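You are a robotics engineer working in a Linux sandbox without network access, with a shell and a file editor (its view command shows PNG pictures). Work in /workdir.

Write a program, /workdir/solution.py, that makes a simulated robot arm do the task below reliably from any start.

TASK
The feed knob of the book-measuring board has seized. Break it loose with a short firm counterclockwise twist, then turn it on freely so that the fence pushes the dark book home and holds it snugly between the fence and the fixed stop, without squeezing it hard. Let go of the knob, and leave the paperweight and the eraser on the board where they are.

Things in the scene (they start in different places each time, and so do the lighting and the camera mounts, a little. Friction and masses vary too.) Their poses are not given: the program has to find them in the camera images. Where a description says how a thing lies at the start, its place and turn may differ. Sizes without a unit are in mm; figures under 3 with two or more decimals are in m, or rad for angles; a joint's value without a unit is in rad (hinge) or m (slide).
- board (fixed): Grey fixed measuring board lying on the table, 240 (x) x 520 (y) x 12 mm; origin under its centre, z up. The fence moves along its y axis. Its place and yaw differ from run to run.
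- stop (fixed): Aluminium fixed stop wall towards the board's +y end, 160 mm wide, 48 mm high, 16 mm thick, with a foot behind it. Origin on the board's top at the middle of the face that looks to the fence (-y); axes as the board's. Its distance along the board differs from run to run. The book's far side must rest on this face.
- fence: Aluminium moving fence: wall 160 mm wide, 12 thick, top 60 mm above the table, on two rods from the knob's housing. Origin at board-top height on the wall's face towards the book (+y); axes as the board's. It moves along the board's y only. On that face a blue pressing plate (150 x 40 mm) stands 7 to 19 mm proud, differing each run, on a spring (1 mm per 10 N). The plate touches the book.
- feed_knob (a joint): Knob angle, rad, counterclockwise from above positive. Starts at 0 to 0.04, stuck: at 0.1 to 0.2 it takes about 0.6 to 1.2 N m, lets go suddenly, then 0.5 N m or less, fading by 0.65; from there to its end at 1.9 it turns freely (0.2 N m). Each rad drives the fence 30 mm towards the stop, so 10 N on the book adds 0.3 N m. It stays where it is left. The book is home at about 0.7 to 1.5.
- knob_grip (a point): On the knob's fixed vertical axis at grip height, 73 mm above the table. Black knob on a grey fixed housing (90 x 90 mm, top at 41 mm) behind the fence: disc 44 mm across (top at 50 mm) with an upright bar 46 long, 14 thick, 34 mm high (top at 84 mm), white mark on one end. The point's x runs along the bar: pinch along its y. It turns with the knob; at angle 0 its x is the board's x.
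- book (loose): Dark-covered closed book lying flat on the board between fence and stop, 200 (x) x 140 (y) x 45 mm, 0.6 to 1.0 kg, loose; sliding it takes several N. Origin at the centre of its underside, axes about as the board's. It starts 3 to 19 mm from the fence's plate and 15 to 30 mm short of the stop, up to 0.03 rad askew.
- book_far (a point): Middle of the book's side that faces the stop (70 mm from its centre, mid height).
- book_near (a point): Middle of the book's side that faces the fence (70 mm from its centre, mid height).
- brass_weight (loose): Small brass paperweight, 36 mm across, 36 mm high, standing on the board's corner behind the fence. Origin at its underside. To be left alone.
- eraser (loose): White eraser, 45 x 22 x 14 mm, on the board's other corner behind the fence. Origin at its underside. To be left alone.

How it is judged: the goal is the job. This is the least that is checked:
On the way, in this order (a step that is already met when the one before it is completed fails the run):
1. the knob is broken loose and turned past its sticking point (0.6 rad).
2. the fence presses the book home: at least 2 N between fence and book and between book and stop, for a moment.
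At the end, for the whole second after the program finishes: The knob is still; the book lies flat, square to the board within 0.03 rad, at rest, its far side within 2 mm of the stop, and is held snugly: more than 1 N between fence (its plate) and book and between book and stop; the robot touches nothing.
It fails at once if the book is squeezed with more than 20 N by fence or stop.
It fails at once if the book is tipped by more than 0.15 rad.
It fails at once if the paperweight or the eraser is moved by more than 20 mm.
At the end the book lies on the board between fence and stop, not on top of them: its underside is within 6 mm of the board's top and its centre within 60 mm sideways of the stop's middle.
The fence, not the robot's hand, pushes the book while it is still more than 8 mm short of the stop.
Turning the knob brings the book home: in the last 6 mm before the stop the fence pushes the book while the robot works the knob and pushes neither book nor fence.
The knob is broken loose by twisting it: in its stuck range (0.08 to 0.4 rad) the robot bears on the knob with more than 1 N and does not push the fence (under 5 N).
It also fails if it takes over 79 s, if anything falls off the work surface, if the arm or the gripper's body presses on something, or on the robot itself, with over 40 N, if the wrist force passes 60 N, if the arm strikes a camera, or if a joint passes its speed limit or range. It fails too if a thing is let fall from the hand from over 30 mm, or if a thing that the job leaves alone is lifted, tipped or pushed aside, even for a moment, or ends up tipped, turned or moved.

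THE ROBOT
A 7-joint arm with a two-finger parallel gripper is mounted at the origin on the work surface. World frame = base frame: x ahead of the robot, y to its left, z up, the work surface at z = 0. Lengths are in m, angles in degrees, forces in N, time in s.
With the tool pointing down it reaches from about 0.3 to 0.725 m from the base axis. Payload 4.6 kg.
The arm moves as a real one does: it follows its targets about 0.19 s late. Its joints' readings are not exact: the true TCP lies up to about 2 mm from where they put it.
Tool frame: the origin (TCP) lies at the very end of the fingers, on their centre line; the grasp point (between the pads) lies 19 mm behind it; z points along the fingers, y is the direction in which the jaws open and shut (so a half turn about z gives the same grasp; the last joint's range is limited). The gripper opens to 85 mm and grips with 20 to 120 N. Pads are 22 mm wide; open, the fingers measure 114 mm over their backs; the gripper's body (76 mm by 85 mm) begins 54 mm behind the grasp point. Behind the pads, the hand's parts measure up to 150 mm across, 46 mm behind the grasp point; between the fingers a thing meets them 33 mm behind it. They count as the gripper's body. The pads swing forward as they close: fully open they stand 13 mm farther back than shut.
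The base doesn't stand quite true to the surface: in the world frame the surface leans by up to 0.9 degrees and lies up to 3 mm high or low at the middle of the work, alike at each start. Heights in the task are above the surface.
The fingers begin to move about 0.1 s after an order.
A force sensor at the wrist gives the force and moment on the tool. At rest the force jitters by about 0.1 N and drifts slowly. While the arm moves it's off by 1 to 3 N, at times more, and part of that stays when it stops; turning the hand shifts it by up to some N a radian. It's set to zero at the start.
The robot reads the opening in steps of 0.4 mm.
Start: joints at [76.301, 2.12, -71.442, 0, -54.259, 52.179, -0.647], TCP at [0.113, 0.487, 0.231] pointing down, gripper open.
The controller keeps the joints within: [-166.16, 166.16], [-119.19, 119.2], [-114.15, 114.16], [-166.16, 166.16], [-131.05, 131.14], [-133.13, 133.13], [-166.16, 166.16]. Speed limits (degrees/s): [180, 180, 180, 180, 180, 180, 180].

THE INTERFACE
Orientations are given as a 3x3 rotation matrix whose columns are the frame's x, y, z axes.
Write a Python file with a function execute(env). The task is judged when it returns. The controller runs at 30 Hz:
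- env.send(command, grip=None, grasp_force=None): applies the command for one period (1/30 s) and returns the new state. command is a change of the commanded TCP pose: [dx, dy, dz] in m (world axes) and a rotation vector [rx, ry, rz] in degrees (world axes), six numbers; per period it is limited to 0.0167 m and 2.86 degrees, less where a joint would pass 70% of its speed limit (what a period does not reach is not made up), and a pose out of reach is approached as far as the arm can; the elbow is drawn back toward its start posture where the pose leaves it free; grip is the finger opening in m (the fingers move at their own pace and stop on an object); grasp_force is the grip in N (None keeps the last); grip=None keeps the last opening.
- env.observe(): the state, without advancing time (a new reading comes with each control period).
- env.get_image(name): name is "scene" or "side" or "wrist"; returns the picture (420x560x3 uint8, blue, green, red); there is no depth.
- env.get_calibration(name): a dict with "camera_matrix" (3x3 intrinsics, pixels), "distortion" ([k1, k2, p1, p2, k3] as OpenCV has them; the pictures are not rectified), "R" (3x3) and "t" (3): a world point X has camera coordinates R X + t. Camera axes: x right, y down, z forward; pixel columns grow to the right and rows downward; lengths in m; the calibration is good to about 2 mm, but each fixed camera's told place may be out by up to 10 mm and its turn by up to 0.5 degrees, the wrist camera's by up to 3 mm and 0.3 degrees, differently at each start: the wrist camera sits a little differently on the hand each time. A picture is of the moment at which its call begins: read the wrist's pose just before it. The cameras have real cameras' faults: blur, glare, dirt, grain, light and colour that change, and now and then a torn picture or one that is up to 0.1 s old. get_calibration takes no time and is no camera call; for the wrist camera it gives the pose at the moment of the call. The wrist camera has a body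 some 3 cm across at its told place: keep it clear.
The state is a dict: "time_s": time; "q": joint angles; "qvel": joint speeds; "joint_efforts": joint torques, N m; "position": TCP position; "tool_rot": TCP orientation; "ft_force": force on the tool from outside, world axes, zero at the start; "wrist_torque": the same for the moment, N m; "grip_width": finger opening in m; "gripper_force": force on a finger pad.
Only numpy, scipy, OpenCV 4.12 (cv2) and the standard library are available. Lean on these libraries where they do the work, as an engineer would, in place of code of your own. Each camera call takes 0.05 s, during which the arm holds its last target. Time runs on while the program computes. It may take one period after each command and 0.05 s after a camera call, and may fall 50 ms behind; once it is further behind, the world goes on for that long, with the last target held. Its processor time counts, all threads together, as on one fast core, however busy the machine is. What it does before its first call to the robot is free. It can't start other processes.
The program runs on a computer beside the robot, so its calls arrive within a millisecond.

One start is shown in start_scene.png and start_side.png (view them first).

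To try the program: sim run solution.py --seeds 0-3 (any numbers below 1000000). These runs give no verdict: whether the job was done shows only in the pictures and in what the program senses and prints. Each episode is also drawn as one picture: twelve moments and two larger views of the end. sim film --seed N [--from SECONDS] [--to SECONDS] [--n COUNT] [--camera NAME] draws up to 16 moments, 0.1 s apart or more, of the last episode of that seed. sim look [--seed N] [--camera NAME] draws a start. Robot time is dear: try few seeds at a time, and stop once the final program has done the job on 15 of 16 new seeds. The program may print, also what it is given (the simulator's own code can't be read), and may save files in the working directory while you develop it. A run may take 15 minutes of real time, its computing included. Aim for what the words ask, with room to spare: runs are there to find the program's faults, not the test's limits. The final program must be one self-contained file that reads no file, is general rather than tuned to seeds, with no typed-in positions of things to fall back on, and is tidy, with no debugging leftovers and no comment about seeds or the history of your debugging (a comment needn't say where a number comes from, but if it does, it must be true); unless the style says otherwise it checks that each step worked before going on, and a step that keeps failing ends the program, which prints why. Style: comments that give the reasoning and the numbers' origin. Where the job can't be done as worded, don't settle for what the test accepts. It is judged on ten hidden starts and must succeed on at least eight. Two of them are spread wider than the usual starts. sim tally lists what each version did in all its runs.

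View /workdir/start_scene.png

View /workdir/start_side.png

```bash
cd /workdir; ls -la; sim --help; sim run --help; sim look --help; sim film --help; nproc; python3 -c "import cv2,scipy,numpy;print(cv2.__version__,scipy.__version__,numpy.__version__)"
```

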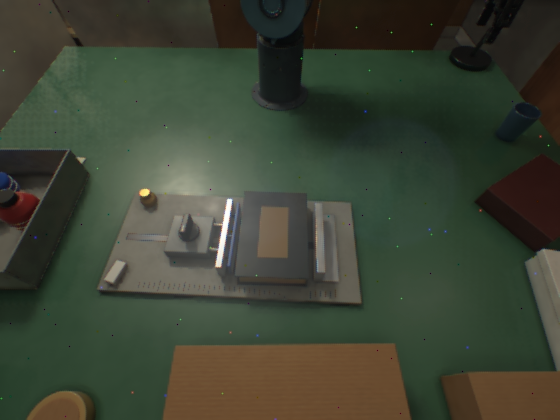

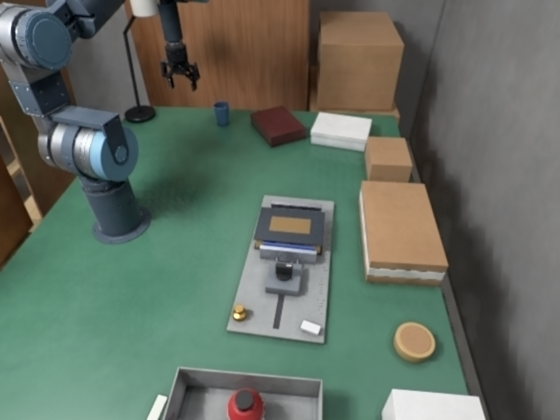

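```text
total 448
drwxr-xr-x  3 agent agent   4096 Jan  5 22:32 .
drwxr-xr-x 23 root  root    4096 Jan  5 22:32 ..
drwxr-xr-x  2 agent agent   4096 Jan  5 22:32 pics
-rw-r--r--  1 agent agent 197110 Jan  1  1970 start_scene.png
-rw-r--r--  1 agent agent 243512 Jan  1  1970 start_side.png
usage: sim [-h] {run,look,film,tally} ...

positional arguments:
  {run,look,film,tally}

options:
  -h, --help            show this help message and exit
usage: sim run [-h] [--seeds SEEDS] [--film] program

positional arguments:
  program

options:
  -h, --help     show this help message and exit
  --seeds SEEDS
  --film
usage: sim look [-h] [--seed SEED] [--camera CAMERA]

options:
  -h, --help       show this help message and exit
  --seed SEED
  --camera CAMERA
usage: sim film [-h] [--seed SEED] [--from START] [--to STOP] [--n N]
                [--camera CAMERA]

options:
  -h, --help       show this help message and exit
  --seed SEED
  --from START
  --to STOP
  --n N
  --camera CAMERA
4
4.12.0 1.16.1 2.3.5
```

```bash
cd /workdir; for s in 0 1 2 3 4 5 6 7; do sim look --seed $s; done; sim look --seed 0 --camera wrist; ls pics; sim tally
```

```text
picture: /workdir/pics/look_1.png
picture: /workdir/pics/look_2.png
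picture: /workdir/pics/look_3.png
picture: /workdir/pics/look_4.png
picture: /workdir/pics/look_5.png
picture: /workdir/pics/look_6.png
picture: /workdir/pics/look_7.png
picture: /workdir/pics/look_8.png
picture: /workdir/pics/look_9.png
look_1.png
look_2.png
look_3.png
look_4.png
look_5.png
look_6.png
look_7.png
look_8.png
look_9.png
no runs yet
```

```bash
cd /workdir; python3 -c "
import cv2,numpy as np
ims=[cv2.imread(f'pics/look_{i}.png') for i in range(1,10)]
print([i.shape for i in ims])
ims=[cv2.resize(i,(560,420)) if i.shape[:2]!=(420,560) else i for i in ims]
cv2.imwrite('m.png',np.vstack([np.hstack(ims[i:i+3]) for i in (0,3,6)]))"
```

View /workdir/m.png

```text
[(420, 560, 3), (420, 560, 3), (420, 560, 3), (420, 560, 3), (420, 560, 3), (420, 560, 3), (420, 560, 3), (420, 560, 3), (420, 560, 3)]
```

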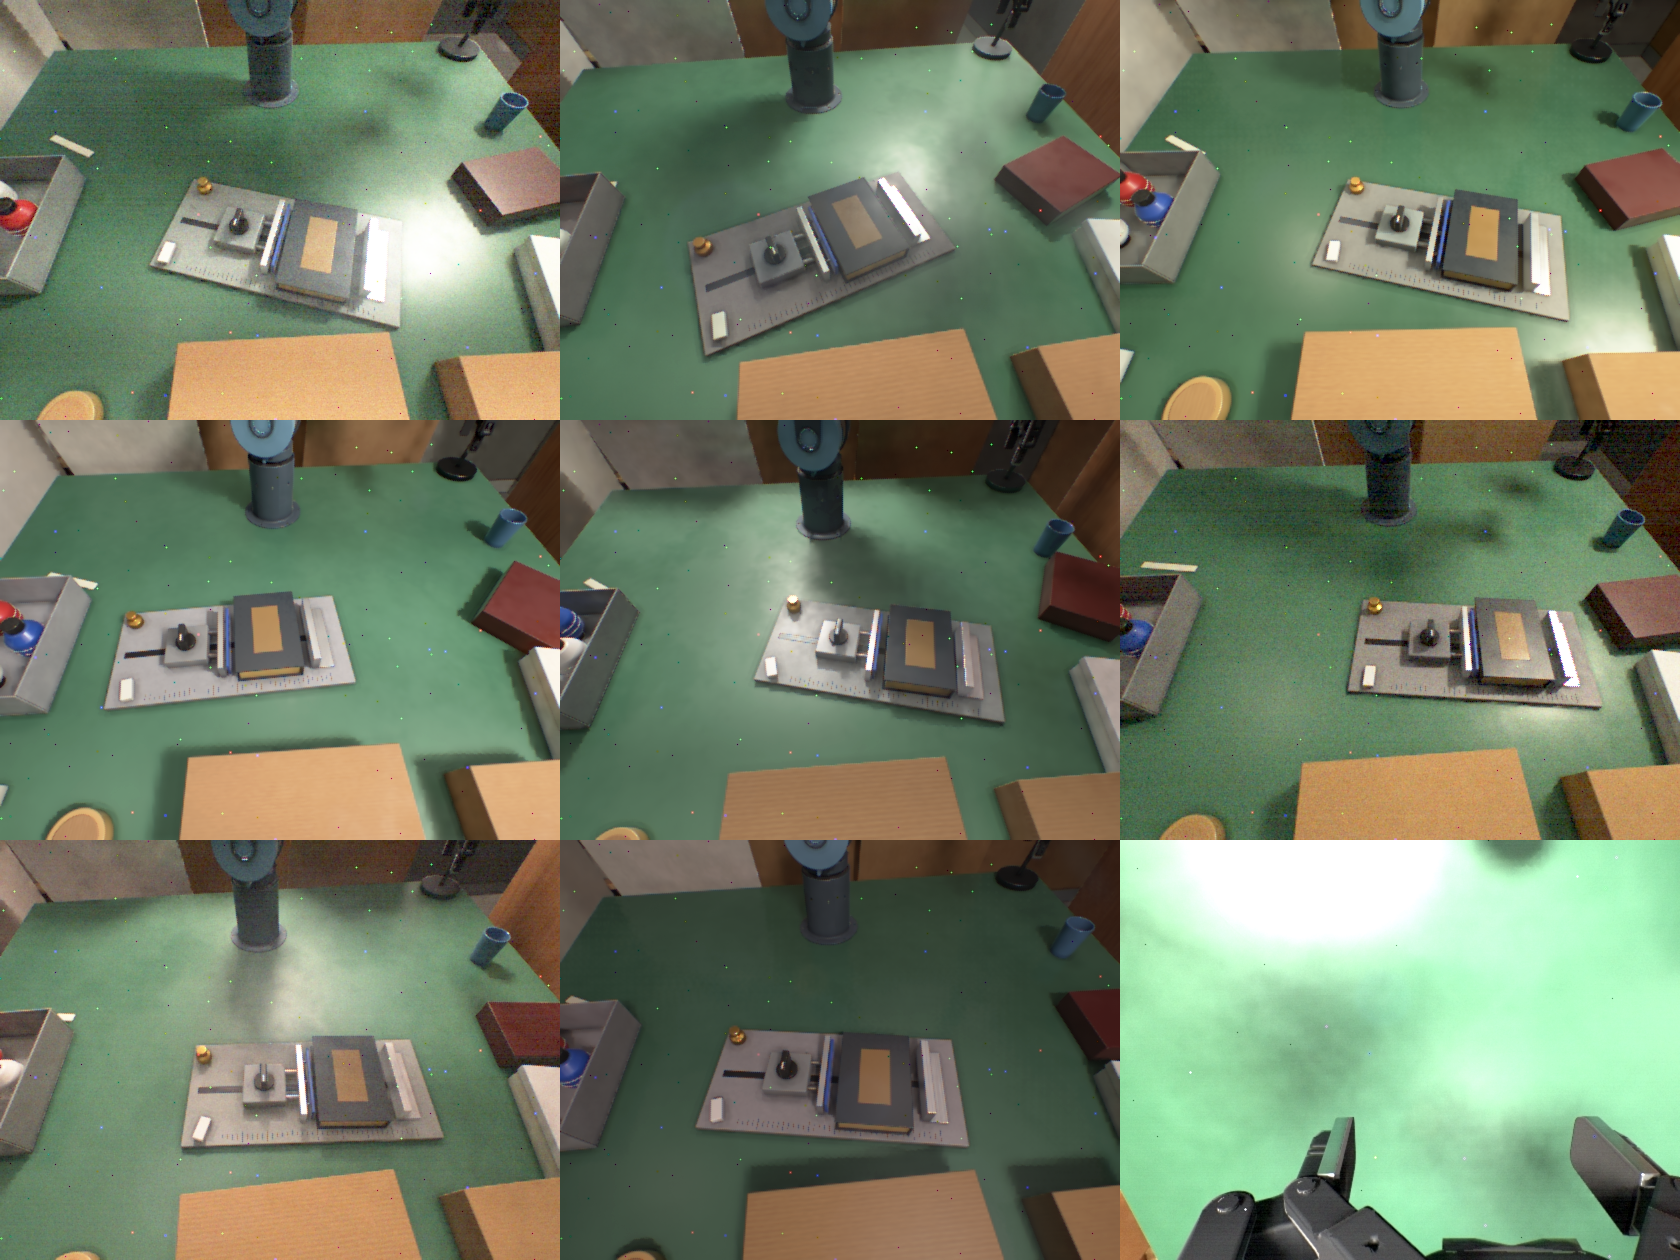

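```bash
cd /workdir; mkdir -p d; cat > p0.py <<'E'
import numpy as np, pickle, time
def execute(env):
    np.set_printoptions(precision=4,suppress=True)
    s=env.observe(); print(s)
    out={'s':s}
    for n in ('scene','side','wrist'):
        c=env.get_calibration(n); print(n,c, -np.array(c['R']).T@np.array(c['t']))
        out[n]=(c,[env.get_image(n) for _ in range(3)])
    pickle.dump(out,open('d/p0_%d.pkl'%(time.time()*1000),'wb'))
E
sim run p0.py --seeds 0; ls d; for s in 0 1 2 3 4 5 6 7 8; do sim look --seed $s --camera side; done;  python3 -c "
import cv2,numpy as np
ims=[cv2.imread(f'pics/look_{i}.png') for i in range(10,19)]
cv2.imwrite('m.png',np.vstack([np.hstack(ims[i:i+3]) for i in (0,3,6)]))"
```

View /workdir/m.png

```text
seed 0: ran (1.75 s)
  peaks (forces smoothed over 0.04 s; joint_speed as a share of its limit): {'wrist_N': 0.03, 'joint_speed': 0.0}
  printed:
    {'time_s': 0.0, 'q': array([ 76.3003,   2.1269, -71.4584,   0.0038, -54.27  ,  52.177 ,
            -0.6459]), 'qvel': array([-0.0819, -0.0865, -0.0491,  0.0141, -0.0018,  0.0861,  0.0083]), 'joint_efforts': array([ -0.7883, -55.3563,  48.2636,  -3.1   ,   5.3106,   0.001 ,
             0.0447]), 'position': array([0.1129, 0.4869, 0.2311]), 'tool_rot': array([[ 0.2259,  0.9742, -0.0002],
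           [ 0.9742, -0.2259, -0.0005],
           [-0.0006, -0.0001, -1.    ]]), 'ft_force': array([0., 0., 0.]), 'wrist_torque': array([-0.0019, -0.0013, -0.0029]), 'gripper_force': 0.0, 'grip_width': 0.085536}
    scene {'camera_matrix': array([[290.6556,   0.    , 279.5   ],
           [  0.    , 290.6556, 209.5   ],
           [  0.    ,   0.    ,   1.    ]]), 'distortion': array([ 0.001 , -0.0002,  0.    ,  0.    ,  0.    ]), 'R': array([[ 0.0522,  0.9986,  0.006 ],
           [ 0.8304, -0.0401, -0.5558],
           [-0.5548,  0.034 , -0.8313]]), 't': array([-0.0304, -0.3813,  0.9699])} [ 0.8563 -0.018   0.5945]
    side {'camera_matrix': array([[381.5233,   0.    , 279.5   ],
           [  0.    , 381.5233, 209.5   ],
           [  0.    ,   0.    ,   1.    ]]), 'distortion': array([-0.05,  0.06,  0.  ,  0.  ,  0.  ]), 'R': array([[ 0.9949,  0.1005, -0.0108],
           [ 0.0614, -0.6861, -0.725 ],
           [-0.0802,  0.7206, -0.6887]]), 't': array([-0.5133,  0.0147,  1.2313])} [ 0.6085 -0.8256  0.8531]
    wrist {'camera_matrix': array([[370.0667,   0.    , 279.15  ],
           [  0.    , 370.0667, 204.1333],
           [  0.    ,   0.    ,   1.    ]]), 'distortion': array([0.0232, 0.    , 0.    , 0.    , 0.    ]), 'R': array([[ 0.9742, -0.2257,  0.    ],
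           [-0.2151, -0.9285,  0.3027],
           [-0.0683, -0.2949, -0.9531]]), 't': array([0.0237, 0.4383, 0.5302])} [0.1074 0.5687 0.3727]
1 run
p0_1799188440196.pkl
picture: /workdir/pics/look_10.png
picture: /workdir/pics/look_11.png
picture: /workdir/pics/look_12.png
picture: /workdir/pics/look_13.png
picture: /workdir/pics/look_14.png
picture: /workdir/pics/look_15.png
picture: /workdir/pics/look_16.png
picture: /workdir/pics/look_17.png
picture: /workdir/pics/look_18.png
```

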